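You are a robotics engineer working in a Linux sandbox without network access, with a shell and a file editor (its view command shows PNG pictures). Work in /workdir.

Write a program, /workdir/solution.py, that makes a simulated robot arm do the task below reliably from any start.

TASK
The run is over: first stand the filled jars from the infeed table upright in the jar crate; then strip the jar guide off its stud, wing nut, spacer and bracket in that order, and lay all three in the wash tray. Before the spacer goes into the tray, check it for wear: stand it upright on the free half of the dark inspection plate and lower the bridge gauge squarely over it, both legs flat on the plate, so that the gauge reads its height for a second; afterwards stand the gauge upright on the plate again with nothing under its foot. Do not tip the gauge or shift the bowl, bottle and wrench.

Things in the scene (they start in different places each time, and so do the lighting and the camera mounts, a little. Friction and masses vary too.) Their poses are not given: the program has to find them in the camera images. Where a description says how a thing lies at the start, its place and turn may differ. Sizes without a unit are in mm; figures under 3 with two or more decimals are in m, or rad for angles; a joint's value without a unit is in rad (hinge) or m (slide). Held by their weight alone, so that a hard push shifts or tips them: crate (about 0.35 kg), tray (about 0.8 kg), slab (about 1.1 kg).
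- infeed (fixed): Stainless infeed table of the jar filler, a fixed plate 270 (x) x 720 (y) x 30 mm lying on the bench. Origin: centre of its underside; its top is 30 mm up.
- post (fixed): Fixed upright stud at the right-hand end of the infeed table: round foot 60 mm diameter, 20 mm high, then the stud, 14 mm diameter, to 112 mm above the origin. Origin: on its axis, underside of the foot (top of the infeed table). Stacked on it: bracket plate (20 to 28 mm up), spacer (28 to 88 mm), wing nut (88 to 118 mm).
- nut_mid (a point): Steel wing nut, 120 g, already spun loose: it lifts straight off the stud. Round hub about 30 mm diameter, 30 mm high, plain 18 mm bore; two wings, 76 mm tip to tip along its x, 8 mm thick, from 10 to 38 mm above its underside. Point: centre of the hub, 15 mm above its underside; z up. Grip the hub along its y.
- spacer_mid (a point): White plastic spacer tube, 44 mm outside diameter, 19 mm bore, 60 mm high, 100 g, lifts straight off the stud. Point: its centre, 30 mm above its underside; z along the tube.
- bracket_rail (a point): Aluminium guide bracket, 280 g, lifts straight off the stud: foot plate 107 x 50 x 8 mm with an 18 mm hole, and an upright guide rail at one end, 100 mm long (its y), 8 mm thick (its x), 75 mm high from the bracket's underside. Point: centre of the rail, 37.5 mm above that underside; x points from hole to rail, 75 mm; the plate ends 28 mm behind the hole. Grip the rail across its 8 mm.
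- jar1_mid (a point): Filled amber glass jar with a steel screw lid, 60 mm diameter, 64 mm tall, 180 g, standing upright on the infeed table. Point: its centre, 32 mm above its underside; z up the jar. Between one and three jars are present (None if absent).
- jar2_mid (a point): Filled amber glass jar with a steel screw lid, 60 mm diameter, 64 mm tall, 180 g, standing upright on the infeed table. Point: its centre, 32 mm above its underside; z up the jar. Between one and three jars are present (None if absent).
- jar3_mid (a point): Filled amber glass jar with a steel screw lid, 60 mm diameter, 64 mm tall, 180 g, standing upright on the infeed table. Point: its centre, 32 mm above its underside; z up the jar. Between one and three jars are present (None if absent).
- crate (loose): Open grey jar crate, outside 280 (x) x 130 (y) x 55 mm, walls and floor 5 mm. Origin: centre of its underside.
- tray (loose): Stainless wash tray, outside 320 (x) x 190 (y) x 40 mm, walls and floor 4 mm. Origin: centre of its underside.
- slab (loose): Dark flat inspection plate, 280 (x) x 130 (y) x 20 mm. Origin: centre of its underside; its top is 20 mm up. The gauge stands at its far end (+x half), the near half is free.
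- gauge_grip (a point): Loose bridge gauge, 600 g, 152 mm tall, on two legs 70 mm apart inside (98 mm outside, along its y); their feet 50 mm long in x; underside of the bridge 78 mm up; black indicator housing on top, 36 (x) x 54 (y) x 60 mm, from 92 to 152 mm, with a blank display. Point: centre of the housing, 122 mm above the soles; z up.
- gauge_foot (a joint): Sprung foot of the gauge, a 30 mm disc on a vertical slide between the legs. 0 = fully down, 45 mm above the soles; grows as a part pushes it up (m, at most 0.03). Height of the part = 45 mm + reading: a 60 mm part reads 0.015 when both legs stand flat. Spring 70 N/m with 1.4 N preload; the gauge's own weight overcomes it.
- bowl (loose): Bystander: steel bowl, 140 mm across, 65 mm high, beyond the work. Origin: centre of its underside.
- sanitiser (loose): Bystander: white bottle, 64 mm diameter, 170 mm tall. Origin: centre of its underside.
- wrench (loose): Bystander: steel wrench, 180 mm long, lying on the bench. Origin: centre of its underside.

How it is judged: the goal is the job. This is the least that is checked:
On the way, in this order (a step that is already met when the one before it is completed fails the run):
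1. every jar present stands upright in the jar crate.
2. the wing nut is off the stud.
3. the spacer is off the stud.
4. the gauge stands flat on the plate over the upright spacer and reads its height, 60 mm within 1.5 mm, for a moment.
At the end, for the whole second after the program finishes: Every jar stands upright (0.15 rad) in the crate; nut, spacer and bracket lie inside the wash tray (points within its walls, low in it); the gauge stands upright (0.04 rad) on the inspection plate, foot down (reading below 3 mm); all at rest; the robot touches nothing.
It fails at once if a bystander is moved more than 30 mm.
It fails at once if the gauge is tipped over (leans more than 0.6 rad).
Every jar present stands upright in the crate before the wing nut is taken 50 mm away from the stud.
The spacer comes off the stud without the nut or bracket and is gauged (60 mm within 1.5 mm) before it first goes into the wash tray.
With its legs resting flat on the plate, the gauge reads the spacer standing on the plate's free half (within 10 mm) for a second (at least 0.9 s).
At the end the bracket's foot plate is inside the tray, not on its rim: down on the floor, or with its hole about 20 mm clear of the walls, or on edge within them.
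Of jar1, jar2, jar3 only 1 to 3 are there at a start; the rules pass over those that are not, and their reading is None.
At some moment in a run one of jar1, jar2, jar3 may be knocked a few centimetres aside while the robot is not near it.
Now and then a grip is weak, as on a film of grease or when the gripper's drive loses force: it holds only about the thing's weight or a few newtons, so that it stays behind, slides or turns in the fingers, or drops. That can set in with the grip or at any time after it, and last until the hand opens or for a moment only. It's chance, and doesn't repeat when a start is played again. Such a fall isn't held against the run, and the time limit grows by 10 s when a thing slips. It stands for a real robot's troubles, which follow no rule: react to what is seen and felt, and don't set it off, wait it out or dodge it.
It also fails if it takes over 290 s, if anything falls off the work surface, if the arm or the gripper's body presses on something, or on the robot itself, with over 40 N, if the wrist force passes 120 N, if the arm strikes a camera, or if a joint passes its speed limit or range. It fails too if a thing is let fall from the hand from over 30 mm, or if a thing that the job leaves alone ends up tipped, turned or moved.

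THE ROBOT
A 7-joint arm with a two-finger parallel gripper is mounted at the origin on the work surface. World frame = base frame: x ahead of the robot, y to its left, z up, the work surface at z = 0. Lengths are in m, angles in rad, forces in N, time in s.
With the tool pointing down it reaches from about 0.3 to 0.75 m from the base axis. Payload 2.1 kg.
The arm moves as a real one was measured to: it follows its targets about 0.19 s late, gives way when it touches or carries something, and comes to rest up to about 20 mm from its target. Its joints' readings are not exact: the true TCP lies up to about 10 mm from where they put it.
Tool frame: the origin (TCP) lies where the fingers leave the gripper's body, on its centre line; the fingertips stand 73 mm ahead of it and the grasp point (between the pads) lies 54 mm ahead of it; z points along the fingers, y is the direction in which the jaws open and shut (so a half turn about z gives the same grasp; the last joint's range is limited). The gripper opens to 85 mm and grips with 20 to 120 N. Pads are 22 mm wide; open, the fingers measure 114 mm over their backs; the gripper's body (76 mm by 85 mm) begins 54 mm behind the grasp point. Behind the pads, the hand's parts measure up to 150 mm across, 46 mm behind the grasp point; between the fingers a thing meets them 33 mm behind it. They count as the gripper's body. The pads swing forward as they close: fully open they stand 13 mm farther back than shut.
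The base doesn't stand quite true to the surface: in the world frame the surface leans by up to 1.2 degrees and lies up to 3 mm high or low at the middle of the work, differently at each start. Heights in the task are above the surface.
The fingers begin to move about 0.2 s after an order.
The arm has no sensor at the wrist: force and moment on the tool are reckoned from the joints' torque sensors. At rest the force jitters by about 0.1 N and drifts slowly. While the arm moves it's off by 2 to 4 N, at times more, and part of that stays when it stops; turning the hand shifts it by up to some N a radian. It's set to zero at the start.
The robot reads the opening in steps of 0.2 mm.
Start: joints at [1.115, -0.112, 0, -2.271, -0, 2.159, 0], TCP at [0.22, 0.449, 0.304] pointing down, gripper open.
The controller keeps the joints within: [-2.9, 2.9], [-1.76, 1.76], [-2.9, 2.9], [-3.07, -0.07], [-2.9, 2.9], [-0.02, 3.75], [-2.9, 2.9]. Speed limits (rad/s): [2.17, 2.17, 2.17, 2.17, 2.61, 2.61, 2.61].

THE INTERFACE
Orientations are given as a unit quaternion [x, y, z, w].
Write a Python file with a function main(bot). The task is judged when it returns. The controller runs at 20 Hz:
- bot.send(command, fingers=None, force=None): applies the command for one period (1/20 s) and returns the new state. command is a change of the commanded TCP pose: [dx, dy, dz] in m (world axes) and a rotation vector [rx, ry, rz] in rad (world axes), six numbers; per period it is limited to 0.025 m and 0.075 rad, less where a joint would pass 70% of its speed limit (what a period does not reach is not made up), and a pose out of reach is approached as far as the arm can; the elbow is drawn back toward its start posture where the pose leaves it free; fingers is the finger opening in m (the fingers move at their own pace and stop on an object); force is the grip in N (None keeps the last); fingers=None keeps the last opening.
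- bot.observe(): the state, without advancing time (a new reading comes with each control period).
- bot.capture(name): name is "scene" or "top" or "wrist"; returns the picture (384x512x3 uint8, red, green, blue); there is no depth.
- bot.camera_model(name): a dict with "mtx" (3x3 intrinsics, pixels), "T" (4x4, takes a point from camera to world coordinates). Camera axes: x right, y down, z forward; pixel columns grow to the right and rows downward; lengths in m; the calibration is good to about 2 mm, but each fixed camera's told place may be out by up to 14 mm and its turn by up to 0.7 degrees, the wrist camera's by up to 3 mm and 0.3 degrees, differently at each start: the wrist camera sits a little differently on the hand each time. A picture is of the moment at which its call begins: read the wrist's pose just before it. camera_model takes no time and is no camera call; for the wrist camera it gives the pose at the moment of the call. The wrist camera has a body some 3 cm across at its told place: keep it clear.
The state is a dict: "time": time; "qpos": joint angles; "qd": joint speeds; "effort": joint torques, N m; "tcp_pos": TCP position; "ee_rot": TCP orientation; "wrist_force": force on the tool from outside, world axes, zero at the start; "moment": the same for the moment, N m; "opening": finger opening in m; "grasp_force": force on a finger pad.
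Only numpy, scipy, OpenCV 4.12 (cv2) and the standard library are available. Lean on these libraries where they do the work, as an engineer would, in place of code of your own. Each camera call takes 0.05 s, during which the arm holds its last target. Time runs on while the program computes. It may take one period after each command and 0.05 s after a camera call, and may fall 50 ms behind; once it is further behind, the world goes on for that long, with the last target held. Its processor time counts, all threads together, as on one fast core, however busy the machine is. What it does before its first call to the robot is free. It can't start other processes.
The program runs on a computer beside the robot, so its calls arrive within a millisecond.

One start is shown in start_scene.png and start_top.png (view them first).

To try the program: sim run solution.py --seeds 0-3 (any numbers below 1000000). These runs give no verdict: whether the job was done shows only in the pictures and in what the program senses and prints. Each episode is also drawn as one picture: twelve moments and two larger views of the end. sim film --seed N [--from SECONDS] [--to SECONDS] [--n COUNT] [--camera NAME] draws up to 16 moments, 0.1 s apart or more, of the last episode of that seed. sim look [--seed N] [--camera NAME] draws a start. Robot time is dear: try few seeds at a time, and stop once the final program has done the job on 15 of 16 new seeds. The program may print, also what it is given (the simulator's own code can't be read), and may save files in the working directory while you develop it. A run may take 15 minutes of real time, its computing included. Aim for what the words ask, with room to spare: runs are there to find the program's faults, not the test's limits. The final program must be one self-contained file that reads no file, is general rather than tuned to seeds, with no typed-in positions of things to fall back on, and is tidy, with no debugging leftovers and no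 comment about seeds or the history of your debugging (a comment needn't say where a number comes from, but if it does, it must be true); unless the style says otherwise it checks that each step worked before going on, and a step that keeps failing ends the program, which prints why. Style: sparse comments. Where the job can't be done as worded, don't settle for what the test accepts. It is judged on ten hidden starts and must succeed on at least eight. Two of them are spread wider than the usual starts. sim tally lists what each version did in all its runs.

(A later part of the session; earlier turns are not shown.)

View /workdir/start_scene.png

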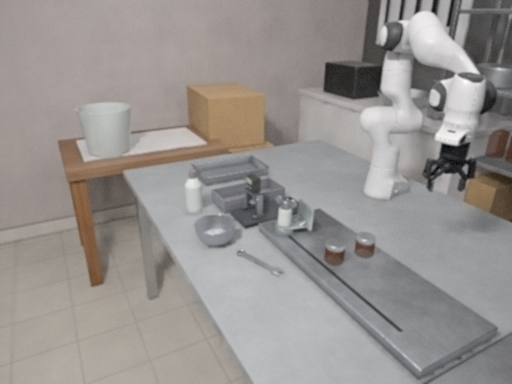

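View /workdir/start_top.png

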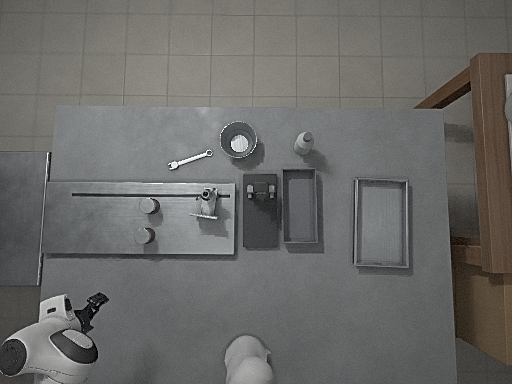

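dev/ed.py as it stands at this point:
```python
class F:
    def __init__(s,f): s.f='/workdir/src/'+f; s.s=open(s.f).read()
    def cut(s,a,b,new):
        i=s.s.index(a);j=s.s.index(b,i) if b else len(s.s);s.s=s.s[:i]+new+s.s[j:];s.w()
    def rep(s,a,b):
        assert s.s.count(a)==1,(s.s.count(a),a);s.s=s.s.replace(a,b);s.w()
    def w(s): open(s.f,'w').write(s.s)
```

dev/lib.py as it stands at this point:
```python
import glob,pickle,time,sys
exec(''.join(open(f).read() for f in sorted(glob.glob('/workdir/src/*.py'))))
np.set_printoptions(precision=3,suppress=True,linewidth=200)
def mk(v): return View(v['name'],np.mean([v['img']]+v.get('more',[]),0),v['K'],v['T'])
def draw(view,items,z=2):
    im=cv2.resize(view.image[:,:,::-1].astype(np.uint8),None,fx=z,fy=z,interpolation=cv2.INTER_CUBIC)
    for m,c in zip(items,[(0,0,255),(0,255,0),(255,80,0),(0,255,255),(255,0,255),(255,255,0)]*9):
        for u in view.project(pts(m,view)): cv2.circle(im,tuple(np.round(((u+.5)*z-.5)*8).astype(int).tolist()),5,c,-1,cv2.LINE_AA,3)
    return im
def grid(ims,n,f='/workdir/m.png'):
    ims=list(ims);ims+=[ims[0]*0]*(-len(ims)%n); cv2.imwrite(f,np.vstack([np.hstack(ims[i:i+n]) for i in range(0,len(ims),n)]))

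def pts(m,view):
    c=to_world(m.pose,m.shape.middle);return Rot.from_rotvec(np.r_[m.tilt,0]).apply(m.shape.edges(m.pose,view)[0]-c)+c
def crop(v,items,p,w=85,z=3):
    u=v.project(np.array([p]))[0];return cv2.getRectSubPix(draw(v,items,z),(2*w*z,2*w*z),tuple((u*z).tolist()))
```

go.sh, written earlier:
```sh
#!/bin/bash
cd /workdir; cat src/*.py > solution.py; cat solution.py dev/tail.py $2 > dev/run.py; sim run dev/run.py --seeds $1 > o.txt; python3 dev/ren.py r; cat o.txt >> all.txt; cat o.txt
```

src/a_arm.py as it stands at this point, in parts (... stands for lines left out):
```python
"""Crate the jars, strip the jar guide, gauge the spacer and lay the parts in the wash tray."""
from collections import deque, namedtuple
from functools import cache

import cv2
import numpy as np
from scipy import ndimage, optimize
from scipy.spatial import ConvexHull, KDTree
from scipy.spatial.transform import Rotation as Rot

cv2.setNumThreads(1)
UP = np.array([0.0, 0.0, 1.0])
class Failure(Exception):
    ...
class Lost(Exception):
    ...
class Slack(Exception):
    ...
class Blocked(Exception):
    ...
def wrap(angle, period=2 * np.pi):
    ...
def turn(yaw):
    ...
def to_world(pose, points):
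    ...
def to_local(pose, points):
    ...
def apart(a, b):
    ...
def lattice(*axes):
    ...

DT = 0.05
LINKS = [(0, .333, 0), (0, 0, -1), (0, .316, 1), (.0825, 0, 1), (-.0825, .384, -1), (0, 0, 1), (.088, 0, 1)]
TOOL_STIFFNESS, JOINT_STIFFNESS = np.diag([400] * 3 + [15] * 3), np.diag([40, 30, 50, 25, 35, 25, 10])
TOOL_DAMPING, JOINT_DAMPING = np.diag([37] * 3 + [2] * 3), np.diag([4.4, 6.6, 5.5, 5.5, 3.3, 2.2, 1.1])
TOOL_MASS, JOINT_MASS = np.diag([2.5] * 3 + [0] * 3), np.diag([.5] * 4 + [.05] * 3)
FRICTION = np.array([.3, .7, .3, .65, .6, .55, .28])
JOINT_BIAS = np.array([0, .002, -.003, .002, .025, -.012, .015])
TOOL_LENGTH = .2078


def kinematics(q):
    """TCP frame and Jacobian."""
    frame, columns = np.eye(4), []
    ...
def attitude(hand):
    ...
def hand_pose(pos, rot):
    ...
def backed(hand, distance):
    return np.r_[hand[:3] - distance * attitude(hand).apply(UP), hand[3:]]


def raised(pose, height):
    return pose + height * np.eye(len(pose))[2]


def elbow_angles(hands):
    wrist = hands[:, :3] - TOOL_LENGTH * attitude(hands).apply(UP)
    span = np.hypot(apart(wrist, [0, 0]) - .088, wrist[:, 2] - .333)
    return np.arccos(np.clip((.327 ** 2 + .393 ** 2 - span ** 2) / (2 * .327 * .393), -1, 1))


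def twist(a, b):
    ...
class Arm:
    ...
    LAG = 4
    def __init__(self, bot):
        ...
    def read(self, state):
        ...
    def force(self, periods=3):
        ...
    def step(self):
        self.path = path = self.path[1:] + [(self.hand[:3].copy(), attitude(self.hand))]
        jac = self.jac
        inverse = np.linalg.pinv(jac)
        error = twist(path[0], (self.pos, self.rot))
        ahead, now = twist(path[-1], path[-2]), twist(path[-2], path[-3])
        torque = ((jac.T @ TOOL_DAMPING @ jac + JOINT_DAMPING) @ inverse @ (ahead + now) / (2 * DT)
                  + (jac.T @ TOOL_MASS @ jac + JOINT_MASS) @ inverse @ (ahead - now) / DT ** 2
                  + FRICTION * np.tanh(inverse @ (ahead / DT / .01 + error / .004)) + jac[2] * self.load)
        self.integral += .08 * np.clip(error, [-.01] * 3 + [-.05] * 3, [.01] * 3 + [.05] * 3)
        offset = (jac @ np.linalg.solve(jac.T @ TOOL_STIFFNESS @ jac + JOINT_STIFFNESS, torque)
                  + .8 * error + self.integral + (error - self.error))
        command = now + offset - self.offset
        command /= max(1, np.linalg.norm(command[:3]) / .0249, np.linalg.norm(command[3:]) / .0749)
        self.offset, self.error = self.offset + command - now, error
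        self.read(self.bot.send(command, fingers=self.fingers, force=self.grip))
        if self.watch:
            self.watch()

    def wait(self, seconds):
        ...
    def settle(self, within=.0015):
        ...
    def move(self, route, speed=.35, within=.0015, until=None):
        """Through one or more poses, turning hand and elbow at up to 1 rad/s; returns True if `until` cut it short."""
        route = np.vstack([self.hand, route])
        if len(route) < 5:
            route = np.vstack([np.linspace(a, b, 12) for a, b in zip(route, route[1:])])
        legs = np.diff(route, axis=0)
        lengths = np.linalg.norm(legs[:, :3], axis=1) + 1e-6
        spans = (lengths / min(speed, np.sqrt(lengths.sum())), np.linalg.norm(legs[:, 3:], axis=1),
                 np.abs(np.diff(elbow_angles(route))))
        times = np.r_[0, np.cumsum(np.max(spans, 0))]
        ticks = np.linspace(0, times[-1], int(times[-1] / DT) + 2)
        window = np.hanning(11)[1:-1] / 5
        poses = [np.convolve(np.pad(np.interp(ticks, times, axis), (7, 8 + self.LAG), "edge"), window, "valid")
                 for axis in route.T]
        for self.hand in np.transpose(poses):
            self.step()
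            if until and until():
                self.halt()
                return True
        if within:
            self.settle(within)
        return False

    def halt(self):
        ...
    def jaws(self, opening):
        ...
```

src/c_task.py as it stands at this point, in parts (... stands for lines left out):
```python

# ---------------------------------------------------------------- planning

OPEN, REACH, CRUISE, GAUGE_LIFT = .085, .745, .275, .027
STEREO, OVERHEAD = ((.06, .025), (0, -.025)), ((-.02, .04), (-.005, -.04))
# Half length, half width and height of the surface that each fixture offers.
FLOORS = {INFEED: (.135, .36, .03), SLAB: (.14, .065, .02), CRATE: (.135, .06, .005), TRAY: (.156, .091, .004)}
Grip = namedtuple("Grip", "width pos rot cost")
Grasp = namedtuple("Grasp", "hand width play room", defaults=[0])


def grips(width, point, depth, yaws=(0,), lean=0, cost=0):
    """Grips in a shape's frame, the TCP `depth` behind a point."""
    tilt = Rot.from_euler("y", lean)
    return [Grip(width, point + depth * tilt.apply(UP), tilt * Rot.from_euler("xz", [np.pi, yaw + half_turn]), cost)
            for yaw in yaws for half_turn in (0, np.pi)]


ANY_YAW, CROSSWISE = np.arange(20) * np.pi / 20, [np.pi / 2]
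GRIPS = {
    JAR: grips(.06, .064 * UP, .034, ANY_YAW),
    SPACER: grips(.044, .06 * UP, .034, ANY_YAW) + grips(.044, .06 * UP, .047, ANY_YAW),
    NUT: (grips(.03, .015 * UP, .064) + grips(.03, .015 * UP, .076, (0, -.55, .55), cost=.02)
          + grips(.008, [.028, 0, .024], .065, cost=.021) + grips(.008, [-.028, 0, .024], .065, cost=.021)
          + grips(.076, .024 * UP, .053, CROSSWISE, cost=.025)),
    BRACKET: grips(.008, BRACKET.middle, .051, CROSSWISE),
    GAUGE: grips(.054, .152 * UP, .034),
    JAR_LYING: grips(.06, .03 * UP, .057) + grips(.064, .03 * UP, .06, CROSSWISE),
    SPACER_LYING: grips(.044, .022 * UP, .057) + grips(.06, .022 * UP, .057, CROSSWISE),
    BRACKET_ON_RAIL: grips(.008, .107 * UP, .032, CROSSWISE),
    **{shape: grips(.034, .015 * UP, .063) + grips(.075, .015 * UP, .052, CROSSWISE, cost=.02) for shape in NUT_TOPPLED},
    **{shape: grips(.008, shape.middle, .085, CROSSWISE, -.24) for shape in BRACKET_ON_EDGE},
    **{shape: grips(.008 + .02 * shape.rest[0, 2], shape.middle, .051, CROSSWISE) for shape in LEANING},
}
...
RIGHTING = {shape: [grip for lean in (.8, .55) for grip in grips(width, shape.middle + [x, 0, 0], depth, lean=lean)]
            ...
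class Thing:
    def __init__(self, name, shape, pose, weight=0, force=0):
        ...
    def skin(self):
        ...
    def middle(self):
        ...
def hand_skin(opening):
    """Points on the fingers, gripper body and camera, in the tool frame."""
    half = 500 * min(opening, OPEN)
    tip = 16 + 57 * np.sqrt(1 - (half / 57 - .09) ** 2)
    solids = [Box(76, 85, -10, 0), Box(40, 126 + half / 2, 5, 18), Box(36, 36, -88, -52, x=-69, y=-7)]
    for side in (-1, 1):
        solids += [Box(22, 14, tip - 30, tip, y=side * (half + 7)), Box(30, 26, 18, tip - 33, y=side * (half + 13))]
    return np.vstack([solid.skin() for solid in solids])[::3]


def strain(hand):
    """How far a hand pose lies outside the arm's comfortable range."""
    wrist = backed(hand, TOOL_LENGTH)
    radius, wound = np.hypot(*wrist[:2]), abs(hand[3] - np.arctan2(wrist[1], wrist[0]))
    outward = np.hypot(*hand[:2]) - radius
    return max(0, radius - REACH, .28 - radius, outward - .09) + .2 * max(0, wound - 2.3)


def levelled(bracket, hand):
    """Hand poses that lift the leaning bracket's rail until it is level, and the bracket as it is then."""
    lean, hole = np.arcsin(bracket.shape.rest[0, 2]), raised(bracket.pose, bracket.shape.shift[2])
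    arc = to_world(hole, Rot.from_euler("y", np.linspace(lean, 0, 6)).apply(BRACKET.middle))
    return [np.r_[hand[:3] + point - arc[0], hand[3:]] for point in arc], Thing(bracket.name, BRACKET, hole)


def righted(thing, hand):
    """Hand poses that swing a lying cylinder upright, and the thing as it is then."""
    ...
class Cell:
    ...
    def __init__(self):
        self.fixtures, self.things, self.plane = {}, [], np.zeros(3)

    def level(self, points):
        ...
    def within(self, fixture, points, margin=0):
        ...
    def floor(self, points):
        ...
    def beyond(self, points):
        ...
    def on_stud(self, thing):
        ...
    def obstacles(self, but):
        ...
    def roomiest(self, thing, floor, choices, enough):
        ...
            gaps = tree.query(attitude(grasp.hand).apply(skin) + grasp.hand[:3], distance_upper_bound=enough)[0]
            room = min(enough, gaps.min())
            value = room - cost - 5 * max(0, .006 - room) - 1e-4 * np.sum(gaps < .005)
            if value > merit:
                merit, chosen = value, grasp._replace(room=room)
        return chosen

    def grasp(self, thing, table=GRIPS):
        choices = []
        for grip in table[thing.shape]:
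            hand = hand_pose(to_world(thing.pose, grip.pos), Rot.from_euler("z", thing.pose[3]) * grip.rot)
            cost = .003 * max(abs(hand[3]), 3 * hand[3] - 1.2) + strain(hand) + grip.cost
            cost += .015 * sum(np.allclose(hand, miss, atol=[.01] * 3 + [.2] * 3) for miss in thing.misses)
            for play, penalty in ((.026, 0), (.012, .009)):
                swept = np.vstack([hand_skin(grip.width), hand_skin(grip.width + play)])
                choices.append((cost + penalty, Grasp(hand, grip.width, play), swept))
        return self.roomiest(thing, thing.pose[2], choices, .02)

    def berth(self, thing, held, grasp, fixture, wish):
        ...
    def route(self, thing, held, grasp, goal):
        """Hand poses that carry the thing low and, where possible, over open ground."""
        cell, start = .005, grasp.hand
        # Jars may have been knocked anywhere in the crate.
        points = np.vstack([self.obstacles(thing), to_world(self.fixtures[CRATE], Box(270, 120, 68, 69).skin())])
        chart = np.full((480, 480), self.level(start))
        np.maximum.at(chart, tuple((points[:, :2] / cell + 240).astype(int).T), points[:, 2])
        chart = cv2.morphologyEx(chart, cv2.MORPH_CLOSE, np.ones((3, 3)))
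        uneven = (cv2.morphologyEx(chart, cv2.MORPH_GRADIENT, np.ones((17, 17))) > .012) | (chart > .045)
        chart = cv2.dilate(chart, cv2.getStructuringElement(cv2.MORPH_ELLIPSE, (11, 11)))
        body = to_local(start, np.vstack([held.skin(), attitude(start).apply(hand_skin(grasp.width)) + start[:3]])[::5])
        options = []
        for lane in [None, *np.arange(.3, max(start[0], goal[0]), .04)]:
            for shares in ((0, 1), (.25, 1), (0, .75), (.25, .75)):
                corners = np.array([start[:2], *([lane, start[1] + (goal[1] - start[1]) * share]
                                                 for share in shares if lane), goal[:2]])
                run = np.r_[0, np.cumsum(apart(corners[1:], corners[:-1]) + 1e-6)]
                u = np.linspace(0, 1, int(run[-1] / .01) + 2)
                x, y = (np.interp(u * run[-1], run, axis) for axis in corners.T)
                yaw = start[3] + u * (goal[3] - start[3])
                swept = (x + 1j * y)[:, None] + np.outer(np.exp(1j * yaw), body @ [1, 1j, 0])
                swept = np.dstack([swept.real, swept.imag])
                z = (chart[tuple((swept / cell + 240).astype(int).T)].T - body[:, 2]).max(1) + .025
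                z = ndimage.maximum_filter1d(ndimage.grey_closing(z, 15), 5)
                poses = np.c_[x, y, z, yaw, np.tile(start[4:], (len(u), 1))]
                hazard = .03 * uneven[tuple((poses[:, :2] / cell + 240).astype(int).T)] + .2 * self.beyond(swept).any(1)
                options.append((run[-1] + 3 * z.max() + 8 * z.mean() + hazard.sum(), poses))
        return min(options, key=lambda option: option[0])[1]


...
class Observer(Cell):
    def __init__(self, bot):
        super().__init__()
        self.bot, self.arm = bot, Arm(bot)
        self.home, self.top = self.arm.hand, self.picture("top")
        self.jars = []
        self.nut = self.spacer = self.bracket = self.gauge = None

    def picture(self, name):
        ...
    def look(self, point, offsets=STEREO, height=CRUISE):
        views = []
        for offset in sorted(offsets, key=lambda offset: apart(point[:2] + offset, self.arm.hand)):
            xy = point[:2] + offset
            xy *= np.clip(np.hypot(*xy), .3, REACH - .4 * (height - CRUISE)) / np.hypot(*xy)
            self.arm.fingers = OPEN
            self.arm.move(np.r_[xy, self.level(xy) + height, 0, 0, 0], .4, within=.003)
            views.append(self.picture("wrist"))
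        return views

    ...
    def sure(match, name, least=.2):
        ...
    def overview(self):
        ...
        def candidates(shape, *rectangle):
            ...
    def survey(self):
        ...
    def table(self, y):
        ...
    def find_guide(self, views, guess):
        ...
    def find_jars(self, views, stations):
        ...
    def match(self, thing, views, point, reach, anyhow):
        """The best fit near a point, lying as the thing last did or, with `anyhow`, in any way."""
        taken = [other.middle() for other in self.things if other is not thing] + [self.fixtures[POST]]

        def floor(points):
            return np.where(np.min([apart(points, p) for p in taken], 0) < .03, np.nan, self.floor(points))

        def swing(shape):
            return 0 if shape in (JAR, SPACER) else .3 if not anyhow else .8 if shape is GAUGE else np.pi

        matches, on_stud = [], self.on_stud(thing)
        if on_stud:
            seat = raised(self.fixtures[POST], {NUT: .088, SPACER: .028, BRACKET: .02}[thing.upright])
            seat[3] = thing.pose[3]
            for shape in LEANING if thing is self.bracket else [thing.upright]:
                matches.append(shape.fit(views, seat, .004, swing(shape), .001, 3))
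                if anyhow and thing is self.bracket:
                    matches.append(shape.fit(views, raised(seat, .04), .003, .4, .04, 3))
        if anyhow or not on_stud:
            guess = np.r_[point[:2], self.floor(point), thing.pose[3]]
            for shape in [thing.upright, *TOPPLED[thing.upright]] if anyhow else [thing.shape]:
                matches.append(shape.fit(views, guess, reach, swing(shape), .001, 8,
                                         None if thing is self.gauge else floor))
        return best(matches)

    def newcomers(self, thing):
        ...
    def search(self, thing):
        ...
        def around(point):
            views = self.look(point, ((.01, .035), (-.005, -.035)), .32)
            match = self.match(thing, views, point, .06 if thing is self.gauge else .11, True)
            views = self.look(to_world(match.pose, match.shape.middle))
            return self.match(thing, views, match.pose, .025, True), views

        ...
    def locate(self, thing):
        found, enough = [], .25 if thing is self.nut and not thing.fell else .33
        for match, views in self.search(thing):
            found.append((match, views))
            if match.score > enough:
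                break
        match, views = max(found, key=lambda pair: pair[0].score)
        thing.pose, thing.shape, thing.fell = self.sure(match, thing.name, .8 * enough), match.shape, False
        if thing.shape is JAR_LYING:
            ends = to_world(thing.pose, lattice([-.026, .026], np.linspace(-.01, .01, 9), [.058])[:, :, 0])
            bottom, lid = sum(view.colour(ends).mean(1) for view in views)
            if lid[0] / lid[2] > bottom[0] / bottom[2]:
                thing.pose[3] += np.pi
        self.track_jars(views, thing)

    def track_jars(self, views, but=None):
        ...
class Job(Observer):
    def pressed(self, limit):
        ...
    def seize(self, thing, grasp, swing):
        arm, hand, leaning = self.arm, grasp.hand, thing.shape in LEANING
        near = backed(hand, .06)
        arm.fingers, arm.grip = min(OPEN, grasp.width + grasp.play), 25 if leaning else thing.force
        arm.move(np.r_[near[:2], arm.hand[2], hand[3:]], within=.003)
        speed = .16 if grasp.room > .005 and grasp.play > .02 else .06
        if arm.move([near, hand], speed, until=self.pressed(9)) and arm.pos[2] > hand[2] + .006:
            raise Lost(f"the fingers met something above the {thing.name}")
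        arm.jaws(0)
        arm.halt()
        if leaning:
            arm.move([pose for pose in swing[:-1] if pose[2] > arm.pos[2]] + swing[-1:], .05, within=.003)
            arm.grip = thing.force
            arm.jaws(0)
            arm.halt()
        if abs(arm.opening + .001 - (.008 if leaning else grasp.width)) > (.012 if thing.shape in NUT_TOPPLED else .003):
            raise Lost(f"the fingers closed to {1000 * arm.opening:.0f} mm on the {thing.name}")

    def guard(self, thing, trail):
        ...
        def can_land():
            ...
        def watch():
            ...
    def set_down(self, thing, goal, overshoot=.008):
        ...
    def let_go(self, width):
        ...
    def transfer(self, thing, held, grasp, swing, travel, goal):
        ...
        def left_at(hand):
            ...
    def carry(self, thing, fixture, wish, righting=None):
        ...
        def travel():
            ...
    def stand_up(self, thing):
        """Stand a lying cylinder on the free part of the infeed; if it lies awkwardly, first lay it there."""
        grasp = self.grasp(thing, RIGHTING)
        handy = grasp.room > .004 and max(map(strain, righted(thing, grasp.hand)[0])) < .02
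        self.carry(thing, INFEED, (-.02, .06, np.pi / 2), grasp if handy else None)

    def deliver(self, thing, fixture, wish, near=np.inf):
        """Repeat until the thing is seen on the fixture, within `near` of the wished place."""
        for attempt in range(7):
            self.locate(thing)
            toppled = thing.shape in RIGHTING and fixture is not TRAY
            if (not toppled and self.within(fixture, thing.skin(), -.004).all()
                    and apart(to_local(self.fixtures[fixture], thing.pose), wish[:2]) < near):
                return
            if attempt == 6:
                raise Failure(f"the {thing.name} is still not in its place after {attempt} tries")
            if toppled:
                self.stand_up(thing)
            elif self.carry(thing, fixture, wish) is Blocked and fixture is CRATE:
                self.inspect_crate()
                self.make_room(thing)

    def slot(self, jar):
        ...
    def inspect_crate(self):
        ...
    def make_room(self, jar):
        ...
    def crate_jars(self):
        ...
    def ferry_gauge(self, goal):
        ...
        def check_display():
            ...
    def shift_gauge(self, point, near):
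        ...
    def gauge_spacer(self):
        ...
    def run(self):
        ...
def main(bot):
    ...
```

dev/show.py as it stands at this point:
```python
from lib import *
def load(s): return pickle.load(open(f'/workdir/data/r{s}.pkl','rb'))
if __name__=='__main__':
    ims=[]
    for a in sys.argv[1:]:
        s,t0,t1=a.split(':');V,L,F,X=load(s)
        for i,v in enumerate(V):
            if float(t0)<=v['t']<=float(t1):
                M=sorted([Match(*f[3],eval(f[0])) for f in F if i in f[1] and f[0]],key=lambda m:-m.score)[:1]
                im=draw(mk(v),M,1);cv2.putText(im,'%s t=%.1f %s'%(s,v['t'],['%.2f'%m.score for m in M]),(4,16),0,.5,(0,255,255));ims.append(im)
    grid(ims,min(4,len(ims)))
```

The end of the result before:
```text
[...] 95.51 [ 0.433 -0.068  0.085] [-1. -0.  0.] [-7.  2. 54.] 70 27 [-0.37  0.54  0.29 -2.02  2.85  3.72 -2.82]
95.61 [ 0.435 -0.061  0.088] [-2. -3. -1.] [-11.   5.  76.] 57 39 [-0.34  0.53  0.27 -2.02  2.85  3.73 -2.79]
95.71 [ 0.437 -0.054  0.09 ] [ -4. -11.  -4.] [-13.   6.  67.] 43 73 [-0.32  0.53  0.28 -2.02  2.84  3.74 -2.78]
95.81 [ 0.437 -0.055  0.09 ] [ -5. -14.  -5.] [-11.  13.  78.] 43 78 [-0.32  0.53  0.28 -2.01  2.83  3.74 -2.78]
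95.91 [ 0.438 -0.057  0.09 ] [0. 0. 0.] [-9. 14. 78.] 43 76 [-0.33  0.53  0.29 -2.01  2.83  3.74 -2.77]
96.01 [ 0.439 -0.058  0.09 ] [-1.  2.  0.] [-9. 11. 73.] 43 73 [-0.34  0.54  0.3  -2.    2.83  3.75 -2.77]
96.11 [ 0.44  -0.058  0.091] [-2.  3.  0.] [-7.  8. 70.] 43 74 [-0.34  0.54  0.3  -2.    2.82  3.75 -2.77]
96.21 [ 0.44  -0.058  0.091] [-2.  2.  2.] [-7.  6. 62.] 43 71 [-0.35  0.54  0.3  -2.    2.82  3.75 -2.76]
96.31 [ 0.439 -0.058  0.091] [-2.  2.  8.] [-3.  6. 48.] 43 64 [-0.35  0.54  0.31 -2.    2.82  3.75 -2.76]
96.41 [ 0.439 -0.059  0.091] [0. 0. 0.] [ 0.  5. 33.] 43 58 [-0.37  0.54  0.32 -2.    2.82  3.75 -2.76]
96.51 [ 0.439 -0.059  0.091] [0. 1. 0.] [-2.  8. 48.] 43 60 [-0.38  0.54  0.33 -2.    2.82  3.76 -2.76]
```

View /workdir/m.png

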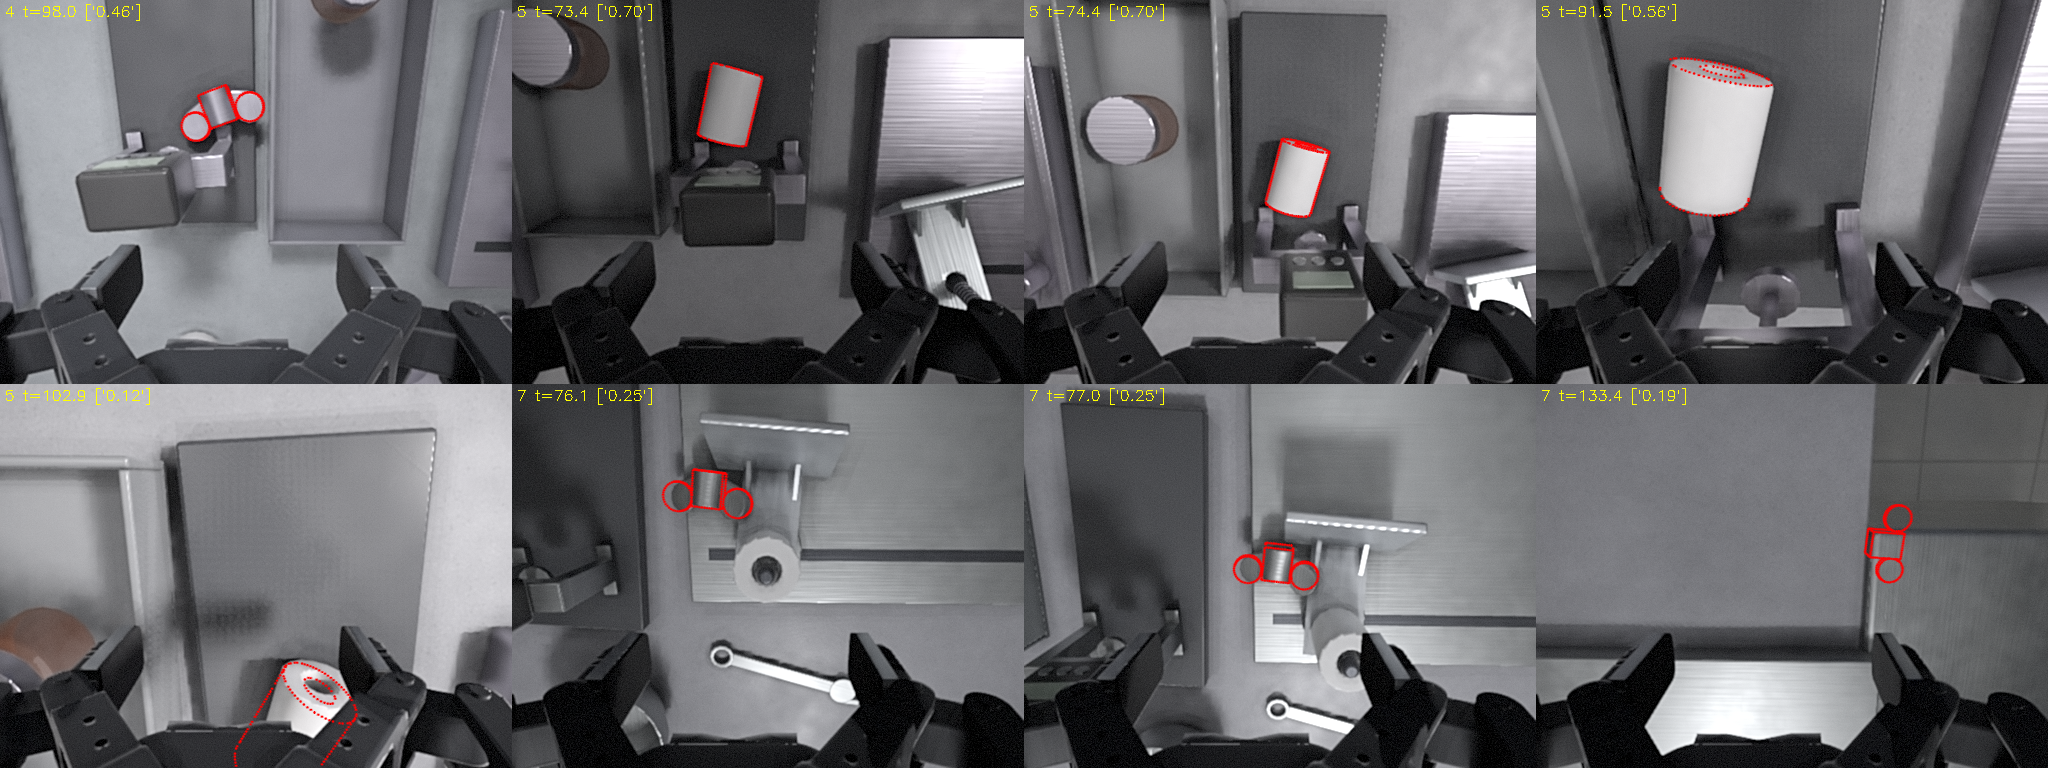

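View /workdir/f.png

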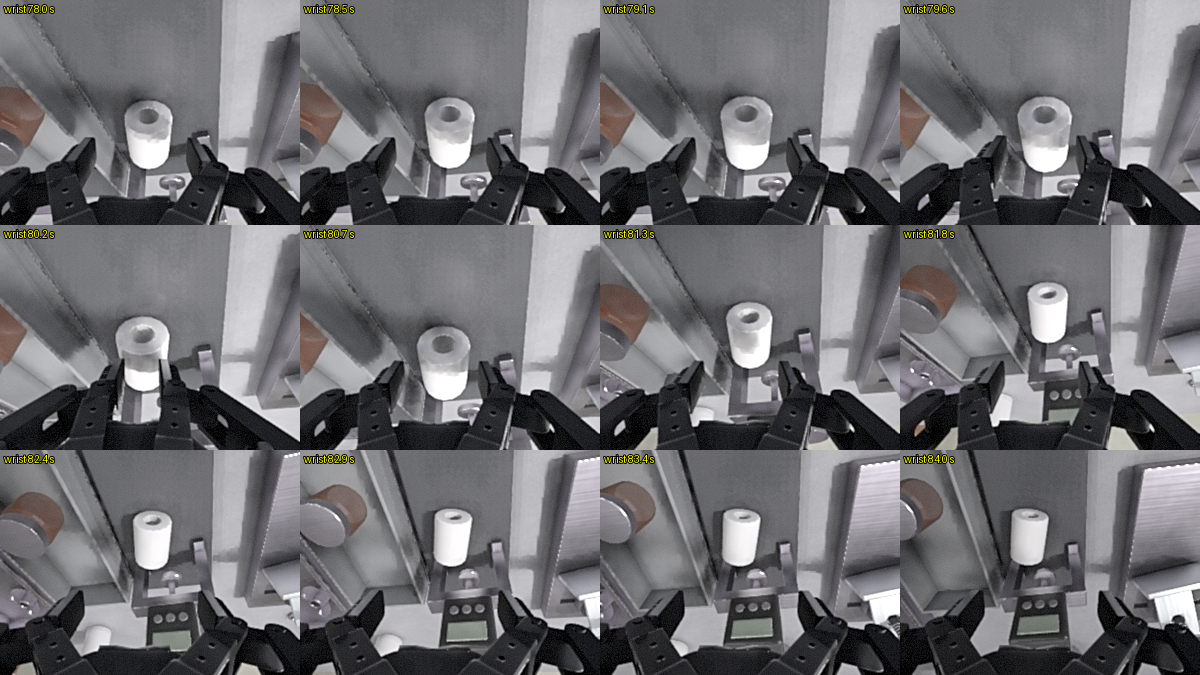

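```bash
cd /workdir; python3 - <<'E'
import sys;sys.path.insert(0,'dev')
from ed import F
a=F('a_arm.py')
a.cut("def elbow_angles","def twist",'''def posture(hands):
    """Joints 4 and 6 for hand poses, taking the arm to lie in one upright plane."""
    upper, fore = .327, .393
    wrist = hands[..., :3] - TOOL_LENGTH * attitude(hands).apply(UP)
    radius = apart(wrist, [0, 0])
    outward = np.arctan2(apart(hands, [0, 0]) - radius, wrist[..., 2] - hands[..., 2])
    x, z = radius - .088 * np.cos(outward), wrist[..., 2] - .333 - .088 * np.sin(outward)
    elbow = np.arccos(np.clip((x * x + z * z - upper ** 2 - fore ** 2) / (2 * upper * fore), -1, 1))
    shoulder = np.arctan2(x, z) - np.arctan2(fore * np.sin(elbow), upper + fore * np.cos(elbow))
    return -elbow - .467, shoulder + elbow + outward + .212


''')
a.rep("np.diff(elbow_angles(route))","np.diff(posture(route)[0])")
a.rep("        self.integral += .08 * np.clip(error, [-.01] * 3 + [-.05] * 3, [.01] * 3 + [.05] * 3)\n","        self.integral += .08 * np.clip(error, -ERROR_CAP, ERROR_CAP)\n")
a.rep("JOINT_BIAS =","ERROR_CAP = np.array([.01] * 3 + [.05] * 3)\n# Added to the joints' readings; fitted to wrist pictures of the fixtures.\nJOINT_BIAS =")
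c=F('c_task.py')
c.cut("    outward = np.hypot(*hand","\n\n\ndef levelled","    return max(0, radius - REACH) + .2 * max(0, wound - 2.3) + .5 * max(0, posture(hand)[1] - 2.88)")
c.cut("    JAR_LYING: grips","    BRACKET_ON_RAIL:",'''    **{shape: grips(width, shape.middle, .057) + grips(length, shape.middle, .058, CROSSWISE)
       + [grip for x in (-.018, .018) for grip in grips(width, shape.middle + [x, 0, 0], .057, cost=.01)]
       for shape, width, length in ((JAR_LYING, .06, .064), (SPACER_LYING, .044, .06))},
''')
c.rep("Box(76, 85, -10, 0),","Box(76, 85, -4, 0), Box(76, 85, -54, -50),")
c.cut("    def grasp(self","    def berth",'''    def grasp(self, thing, table=GRIPS, pitches=(0,)):
        choices = []
        for grip, pitch in product(table[thing.shape], pitches):
            rot = Rot.from_euler("z", thing.pose[3]) * grip.rot
            pads = to_world(thing.pose, grip.pos) + .06 * rot.apply(UP)
            hand = backed(hand_pose(pads, rot * Rot.from_euler("y", pitch)), .06)
            cost = grip.cost + .003 * max(abs(hand[3]), 3 * hand[3] - 1.2) + .02 * abs(pitch) + strain(hand)
            cost += .015 * sum(np.allclose(hand, miss, atol=[.01] * 3 + [.2] * 3) for miss in thing.misses)
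            for play, penalty in ((.026, 0), (.012, .009)):
                swept = np.vstack([hand_skin(grip.width), hand_skin(grip.width + play)])
                choices.append((cost + penalty, Grasp(hand, grip.width, play), swept))
        grasp = self.roomiest(thing, thing.pose[2], choices, .02)
        if grasp.room < .004 and table is GRIPS and len(pitches) == 1 and not self.on_stud(thing):
            return self.grasp(thing, table, (0, -.25, .25, -.45, .45))
        return grasp

''')
a.rep("from functools import cache\n","from functools import cache\nfrom itertools import product\n")
c.rep("< .02\n        self.carry(thing, INFEED","< .01\n        self.carry(thing, INFEED")
c.cut("        if arm.move([near, hand], speed","        arm.jaws(0)",'''        arm.move([near, hand], speed, until=self.pressed(9))
        if np.linalg.norm(arm.pos - hand[:3]) > .007:
            raise Lost(f"the hand stopped short of the {thing.name}")
''')
c.cut("            for shape in LEANING if thing is","        if anyhow or not",'''            for shape in LEANING if thing is self.bracket else [thing.upright]:
                matches.append(shape.fit(views, seat, .004, .4 if thing is self.bracket else swing(shape), .001, 3))
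            if anyhow and thing is self.bracket:
                matches.append(LEANING[-2].fit(views, seat, .004, np.pi, .001, 3))
                matches.append(LEANING[-1].fit(views, raised(seat, .04), .003, .4, .04, 3))
''')
c.rep(".25 if thing is self.nut and not thing.fell else .33",".25 if thing is self.nut else .33")
c.rep("        thing.pose, thing.shape, thing.fell = self.sure(match, thing.name, .8 * enough), match.shape, False\n","        thing.pose, thing.shape = self.sure(match, thing.name, .9 * enough), match.shape\n")
c.cut("        if thing.shape is JAR_LYING:","        self.track_jars(views, thing)",'''
        def amber(x):
            strip = to_world(thing.pose, lattice([x], np.linspace(-.01, .01, 9), [.06]).reshape(-1, 3))
            red, _, blue = sum(view.colour(strip).mean(0) for view in views) + 1
            return red / blue

        if thing.shape is JAR_LYING and amber(.026) > amber(-.026):
            thing.pose[3] += np.pi
        if thing.shape is JAR and thing.fell and amber(0) > 1.3:
            raise Failure("a jar has fallen onto its lid")
        thing.fell = False
''')
c.rep('''            views.append(self.picture("wrist"))''','''            if np.linalg.norm(self.arm.pos - self.arm.hand[:3]) > .04:
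                raise Failure("the arm does not follow its path")
            views.append(self.picture("wrist"))''')
E
cat > dev/t14.py <<'E'
from lib import *
print(posture(np.array([.22,.449,.304,0,0,0])))
for s in (1,2,3,6,7,8,9):
    V,L,F,X=pickle.load(open(f'data/r{s}.pkl','rb'));st=X['POST'];G=lambda f:[mk(V[i]) for i in f[1]]
    sp=G([f for f in F if f[0]=='SPACER'][0]);br=G([f for f in F if f[0] and 'LEAN' in f[0]][0]);cu=G([f for f in F if f[0]=='BRACKET'][0])
    b=BRACKET.fit(cu,raised(st,.02),.003,np.pi,.001);b2=BRACKET.fit(cu,b.pose+[0,0,0,np.pi],.003,np.pi-.35,.001)
    n=NUT.fit(cu,raised(st,.088),.003,1.57,.001);n2=NUT.fit(cu,n.pose+[0,0,0,1.57],.003,1.1,.001)
    print(s,'absent nut %.2f spacer %.2f'%(NUT.fit(sp,raised(st,.088),.004,3.14,.001,3).score,SPACER.fit(br,raised(st,.028),.004,0,.001,3).score),'bracket yaw %.2f/%.2f nut yaw %.2f/%.2f'%(b.score,b2.score,n.score,n2.score))
E
python3 dev/t14.py; sed -i "s/132444978:{[^}]*}/132444978:{('spacer',0):3.6,('gauge',0):2.4}/; s/129917467:{[^}]*}/129917467:{('wing nut',0):3.3,('gauge',0):3.9,('gauge',2):1.0,('spacer',1):2.2}/" dev/drops.py;  ./go.sh 4,5 dev/drops.py | grep -vE "drawn|survey"
```

```text
(np.float64(-2.2720681313518405), np.float64(2.1602787600038718))
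1 absent nut 0.15 spacer 0.11 bracket yaw 0.38/0.15 nut yaw 0.35/0.26
2 absent nut 0.16 spacer 0.11 bracket yaw 0.35/0.13 nut yaw 0.32/0.25
3 absent nut 0.14 spacer 0.09 bracket yaw 0.34/0.12 nut yaw 0.36/0.26
6 absent nut 0.14 spacer 0.11 bracket yaw 0.39/0.13 nut yaw 0.29/0.25
7 absent nut 0.15 spacer 0.07 bracket yaw 0.26/0.13 nut yaw 0.34/0.24
8 absent nut 0.16 spacer 0.12 bracket yaw 0.37/0.15 nut yaw 0.36/0.26
9 absent nut 0.16 spacer 0.11 bracket yaw 0.33/0.12 nut yaw 0.32/0.24
seed 4: ran (114.35 s, 15.2 s of it while the program computed)
  peaks (forces smoothed over 0.04 s; joint_speed as a share of its limit): {'wrist_N': 17.04, 'joint_speed': 0.47}
  printed:
      24.4 loc JAR 0.48 [ 0.5182  0.2854  0.0304 -0.0684]
      27.6   seize jar open 58.8 [ 0.6 -0.5  1.3] [-0.0684  0.      0.    ] room 0.020
      33.5   down jar [-0.6  0.4 -0.9] [ 0.3661 -0.073   0.1066  0.0044  0.      0.    ]
      37.0 loc JAR 0.51 [ 0.3673 -0.0734  0.007   0.0163]
      41.6 loc NUT 0.33 [0.5934 0.1423 0.1212 1.286 ]
      45.8   seize wing nut open 28.2 [ 0.3 -0.1  0.4] [-1.8556  0.      0.    ] room 0.008
      45.8 INJECT at 49.058299999999996
      49.9 the wing nut slipped out of the fingers
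      57.4 loc list(NUT_TOPPLED)[0] 0.46 [ 0.462  -0.1852  0.0244 -1.1256]
      61.4 the hand stopped short of the wing nut
      68.8 loc list(NUT_TOPPLED)[0] 0.46 [ 0.462  -0.1852  0.0244 -1.1247]
      71.7 the hand stopped short of the wing nut
      79.5 loc list(NUT_TOPPLED)[0] 0.47 [ 0.4619 -0.1852  0.0246 -1.1277]
      84.0 the hand stopped short of the wing nut
      92.0 loc list(NUT_TOPPLED)[0] 0.46 [ 0.4619 -0.1852  0.0246 -1.1234]
      95.1 the hand stopped short of the wing nut
     102.1 loc list(NUT_TOPPLED)[0] 0.45 [ 0.462  -0.1852  0.0244 -1.1274]
     105.2 the hand stopped short of the wing nut
     113.0 loc list(NUT_TOPPLED)[0] 0.47 [ 0.4619 -0.1852  0.0246 -1.127 ]
     113.0 stopped: the wing nut is still not in its place after 6 tries
    KEY 129917467
seed 5: ran (155.22 s, 8.47 s of it while the program computed)
  peaks (forces smoothed over 0.04 s; joint_speed as a share of its limit): {'wrist_N': 16.58, 'joint_speed': 0.54}
  printed:
      24.1 loc JAR 0.46 [0.5161 0.3028 0.0333 0.0114]
      27.3   seize jar open 59.0 [ 0.8 -0.5  1.8] [0.0114 0.     0.    ] room 0.020
      34.0   down jar [-0.2  0.1 -1.8] [ 0.3317 -0.1954  0.099  -0.0157  0.      0.    ]
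      37.6 loc JAR 0.45 [ 0.3967 -0.2119 -0.0004 -0.1117]
      42.5 loc NUT 0.34 [ 0.5922  0.1378  0.1217 -0.0288]
      45.2   seize wing nut open 28.2 [ 0.5 -0.3  0.5] [-0.0288  0.      0.    ] room 0.008
      54.3   down wing nut [-1.  -0.1  0.4] [ 0.5604 -0.3675  0.0782 -0.0085  0.      0.    ]
      58.1 loc NUT 0.47 [ 0.5601 -0.3675 -0.0014 -0.0133]
      61.5 loc SPACER 0.48 [ 0.5924  0.1387  0.0677 -0.146 ]
      64.3   seize spacer open 43.1 [ 0.1 -0.5  0.8] [0.0111 0.     0.    ] room 0.011
      64.3 INJECT at 67.925
      68.7 the spacer slipped out of the fingers
      74.6 loc SPACER_LYING 0.34 [ 0.4041  0.103   0.0282 -1.5751]
      79.5 the fingers closed to 0 mm on the spacer
      87.1 loc SPACER_LYING 0.35 [ 0.404   0.1034  0.0282 -1.5775]
      92.3 the fingers closed to 0 mm on the spacer
     100.0 searching for the spacer
     107.0 loc SPACER_LYING 0.67 [ 0.4269 -0.101   0.0189 -3.3736]
     111.0 the hand stopped short of the spacer
     116.9 loc SPACER_LYING 0.68 [ 0.4269 -0.101   0.0192 -3.3741]
     123.6   seize spacer open 59.4 [ 0.2 -0.2  1.2] [-1.8033  0.25    0.    ] room 0.003
     131.7   down spacer [ 0.7 -0.4  6.1] [ 0.4993  0.4914  0.1146 -0.0049  0.25    0.    ]
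     135.9 loc SPACER_LYING 0.62 [ 0.4855  0.4915  0.0382 -1.5696]
     141.7   seize spacer open 41.6 [ 0.1 -0.   0.7] [-1.5696  0.55    0.    ] room 0.020
     148.6   down spacer [ 0.5 -0.3 11.1] [ 0.4993  0.4914  0.1104 -0.7934 -1.0208  0.    ]
     153.9 loc SPACER 0.65 [ 0.5335  0.4549  0.0382 -1.5261]
     153.9 stopped: the spacer is still not in its place after 6 tries
    KEY 132444978
2 run
```

```bash
cd /workdir; python3 dev/show.py 4:56:58 5:70:75 5:106:107.5; python3 - <<'E'
import sys;sys.path.insert(0,'dev')
from show import *
V,L,F,X=load(4)
for t in (61.4,71.7,84,95.1,105.2):
    l=L[np.abs(L[:,0]-t).argmin()];f=kinematics(l[15:22]+JOINT_BIAS)[0];print(hand_pose(f[:3,3],Rot.from_matrix(f[:3,:3])),l[10:15])
o=Cell();o.fixtures={eval(k):v for k,v in X.items()};o.plane=np.array([.0046,-.0041,-.0064])
n=Thing('n',NUT_TOPPLED[0],np.array([.462,-.1852,.0244,-1.1256]));n.upright=NUT;o.things=[n,Thing('g',GAUGE,np.array([.5141,-.2196,.0235,.0825]))]
t=time.time();print(o.grasp(n),time.time()-t)
E
```

View /workdir/m.png

```text
[ 0.463 -0.186  0.18  -1.122 -0.009  0.001] [-0.68   6.244 11.743  0.06   6.69 ]
[ 0.475 -0.212  0.245 -1.123  0.251  0.001] [ 0.477  5.683 10.219  0.06   3.712]
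[ 0.463 -0.186  0.147 -1.127 -0.007  0.003] [-0.758  5.332  7.53   0.06   3.724]
[ 0.463 -0.187  0.189  0.444 -0.009 -0.011] [-2.434  1.972 10.929  0.085  0.   ]
[ 0.484 -0.233  0.243 -1.122  0.452  0.005] [ 0.694  4.37  17.377  0.06   7.921]
Grasp(hand=array([ 0.462, -0.185,  0.102, -1.126,  0.   ,  0.   ]), width=0.034, play=0.026, room=np.float64(0.0008314423580994795)) 0.04200339317321777
```

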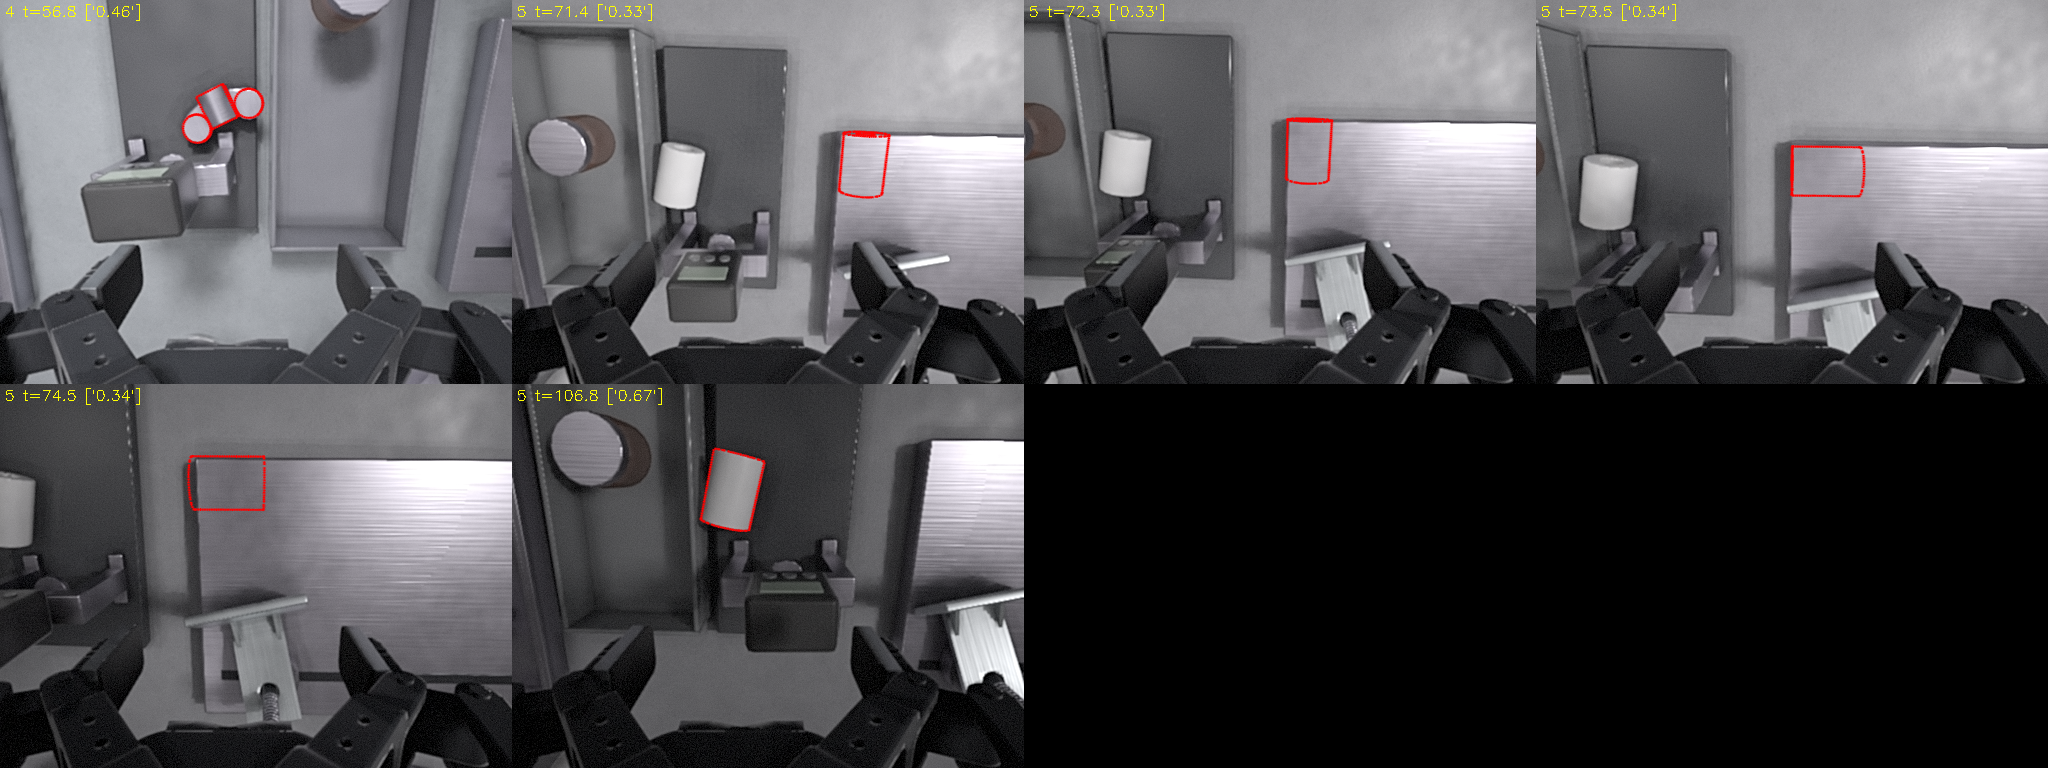

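```bash
cd /workdir; python3 - <<'E'
import sys;sys.path.insert(0,'dev')
from ed import F
c=F('c_task.py')
c.cut("                matches.append(shape.fit(views, guess, reach","        return best(matches)",'''                match = shape.fit(views, guess, reach, swing(shape), .001, 8, None if thing is self.gauge else floor)
                # Any corner half matches a rectangular outline.
                boxy = shape in RIGHTING or shape in TOPPLED[BRACKET]
                matches.append(match._replace(score=match.score - .12 * boxy))
''')
c.rep(".06 if thing is self.gauge else .11","{GAUGE: .06, BRACKET: .11}.get(thing.upright, .17)")
c.rep("for attempt in range(7):","for attempt in range(TRIES + 1):");c.rep("attempt == 6","attempt == TRIES");c.rep("STEREO, OVERHEAD =","TRIES = 8\nSTEREO, OVERHEAD =")
c.cut("    **{shape: grips(.034","    **{shape: grips(.008, shape.middle, .085",'''    **{shape: grips(.034, .015 * UP, .063) + grips(.075, .015 * UP, .052, CROSSWISE, cost=.02)
       + [grip for x in (-.028, .028) for grip in grips(.027, [x, y, .015], .063, (0, -.5, .5), cost=.015)]
       for shape, y in zip(NUT_TOPPLED, (.009, -.005))},
''')
c.rep("swept = np.vstack([hand_skin(grip.width), hand_skin(grip.width + play)])","skin = hand_skin(grip.width + play)\n                swept = np.vstack([hand_skin(grip.width), skin, *(skin[::2] - back * UP for back in (.03, .06, .1))])")
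c.rep('''                hazard = .03 * uneven[tuple((poses[:, :2] / cell + 240).astype(int).T)] + .2 * self.beyond(swept).any(1)
''','''                hazard = (.03 * uneven[cells(poses)] + .05 * (apart(poses, self.gauge.pose) < .15)
                          + .2 * self.beyond(swept).any(1))
''')
c.rep("chart[tuple((swept / cell + 240).astype(int).T)].T","chart[cells(swept)]");c.rep("tuple((points[:, :2] / cell + 240).astype(int).T)","cells(points)")
c.rep("        cell, start = .005, grasp.hand\n","        def cells(places):\n            return tuple((places[..., axis] / .005 + 240).astype(int) for axis in (0, 1))\n\n        start = grasp.hand\n")
c.rep("        self.jars = []\n        self.nut = self.spacer = self.bracket = self.gauge = None\n","")
c.rep("self.fixtures, self.things, self.plane = {}, [], np.zeros(3)\n","self.fixtures, self.things, self.jars, self.plane = {}, [], [], np.zeros(3)\n        self.nut = self.spacer = self.bracket = self.gauge = None\n")
E
./go.sh 4,5 dev/drops.py | grep -vE "drawn|survey"
```

```text
seed 4: stopped at 76.15 s: the arm or the gripper's body pressed on something with over 40 N (76.15 s, 9.18 s of it while the program computed)
  peaks (forces smoothed over 0.04 s; joint_speed as a share of its limit): {'wrist_N': 7.64, 'joint_speed': 0.71}
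  printed:
      24.6 loc JAR 0.47 [ 0.5183  0.2854  0.0303 -0.0624]
      27.7   seize jar open 58.8 [ 0.6 -0.5  1.3] [-0.0624  0.      0.    ] room 0.020
      33.7   down jar [ 0.4  0.4 -0.9] [ 0.3661 -0.0729  0.1066  0.0042  0.      0.    ]
      37.3 loc JAR 0.51 [ 0.3676 -0.0735  0.007   0.0162]
      41.9 loc NUT 0.33 [0.5935 0.1423 0.121  1.2874]
      46.0   seize wing nut open 28.2 [ 0.3 -0.1  0.4] [-1.8542  0.      0.    ] room 0.008
      46.0 INJECT at 49.349999999999994
      50.1 the wing nut slipped out of the fingers
      58.4 loc list(NUT_TOPPLED)[0] 0.47 [ 0.2627 -0.0208  0.004   1.4844]
      63.3 the hand stopped short of the wing nut
      72.3 loc list(NUT_TOPPLED)[0] 0.47 [ 0.2631 -0.0204  0.0039  1.488 ]
    KEY 129917467
seed 5: ran (152.95 s, 6.6 s of it while the program computed)
  peaks (forces smoothed over 0.04 s; joint_speed as a share of its limit): {'wrist_N': 7.88, 'joint_speed': 0.49}
  printed:
      23.8 loc JAR 0.45 [0.5161 0.3028 0.0336 0.0172]
      27.0   seize jar open 59.0 [ 0.8 -0.5  1.8] [0.0172 0.     0.    ] room 0.020
      34.7   down jar [ 0.8 -0.3 -2. ] [ 0.3317 -0.1953  0.099  -0.0159  0.      0.    ]
      38.3 loc JAR 0.45 [ 0.3967 -0.2125 -0.0005 -0.1232]
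      43.2 loc NUT 0.34 [ 0.5922  0.1378  0.1217 -0.0279]
      45.9   seize wing nut open 28.2 [ 0.5 -0.3  0.5] [-0.0279  0.      0.    ] room 0.008
      55.0   down wing nut [-1.  -0.2  0.4] [ 0.5604 -0.3675  0.0782 -0.0085  0.      0.    ]
      58.8 loc NUT 0.47 [ 0.5599 -0.3677 -0.0014 -0.0131]
      62.2 loc SPACER 0.47 [ 0.5924  0.1387  0.0676 -0.1944]
      65.1   seize spacer open 42.9 [ 0.1 -0.4  0.8] [-0.0373  0.      0.    ] room 0.011
      65.1 INJECT at 68.66669999999999
      69.5 the spacer slipped out of the fingers
      75.8 loc SPACER_LYING 0.53 [ 0.355   0.0427  0.0003 -0.2637]
      80.7   seize spacer open 59.4 [ 0.4 -0.7  1.1] [-1.8345  0.      0.    ] room 0.007
      87.6   down spacer [-0.5  0.2  5.5] [ 0.4993  0.4913  0.1164 -0.005   0.      0.    ]
      91.4 loc SPACER_LYING 0.50 [0.4975 0.4919 0.0383 1.5538]
      94.6   seize spacer open 59.4 [ 0.6 -0.   2. ] [-0.0169  0.     -0.    ] room 0.020
      97.8   down spacer [ 0.2 -0.   3.8] [ 0.4993  0.4913  0.1164 -0.005   0.     -0.    ]
     101.5 loc SPACER_LYING 0.50 [0.4994 0.4912 0.0383 1.5688]
     104.7   seize spacer open 59.4 [ 0.7 -0.1  2.1] [-0.002  0.     0.   ] room 0.020
     107.8   down spacer [ 0.6 -0.3  3.8] [ 0.4993  0.4913  0.1164 -0.005   0.      0.    ]
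     111.6 loc SPACER_LYING 0.49 [0.4999 0.4908 0.0383 1.5632]
     114.7   seize spacer open 59.4 [ 0.6 -0.1  2. ] [-0.0076  0.      0.    ] room 0.020
     117.9   down spacer [ 0.5 -0.3  3.8] [ 0.4993  0.4913  0.1164 -0.005   0.      0.    ]
     121.6 loc SPACER_LYING 0.49 [0.4997 0.4908 0.0382 1.565 ]
     124.8   seize spacer open 59.4 [ 0.8 -0.2  2.1] [-0.0058  0.      0.    ] room 0.020
     127.9   down spacer [ 0.2 -0.4  2.2] [ 0.4993  0.4913  0.1164 -0.005   0.      0.    ]
     131.7 loc SPACER_LYING 0.48 [0.499  0.4906 0.0382 1.5613]
     134.8   seize spacer open 59.4 [ 0.7 -0.1  2.1] [-0.0095  0.      0.    ] room 0.020
     138.0   down spacer [ 0.4 -0.3  3.7] [ 0.4993  0.4913  0.1164 -0.005   0.      0.    ]
     141.7 loc SPACER_LYING 0.50 [0.4995 0.4909 0.0382 1.5646]
     144.9   seize spacer open 59.4 [ 0.9 -0.3  2.1] [-0.0062  0.      0.    ] room 0.020
     147.9   down spacer [ 0.3 -0.2  3.8] [ 0.4993  0.4913  0.1164 -0.005   0.      0.    ]
     151.7 loc SPACER_LYING 0.50 [0.4992 0.4909 0.0384 1.5639]
     151.7 stopped: the spacer is still not in its place after 8 tries
    KEY 132444978
2 run
```

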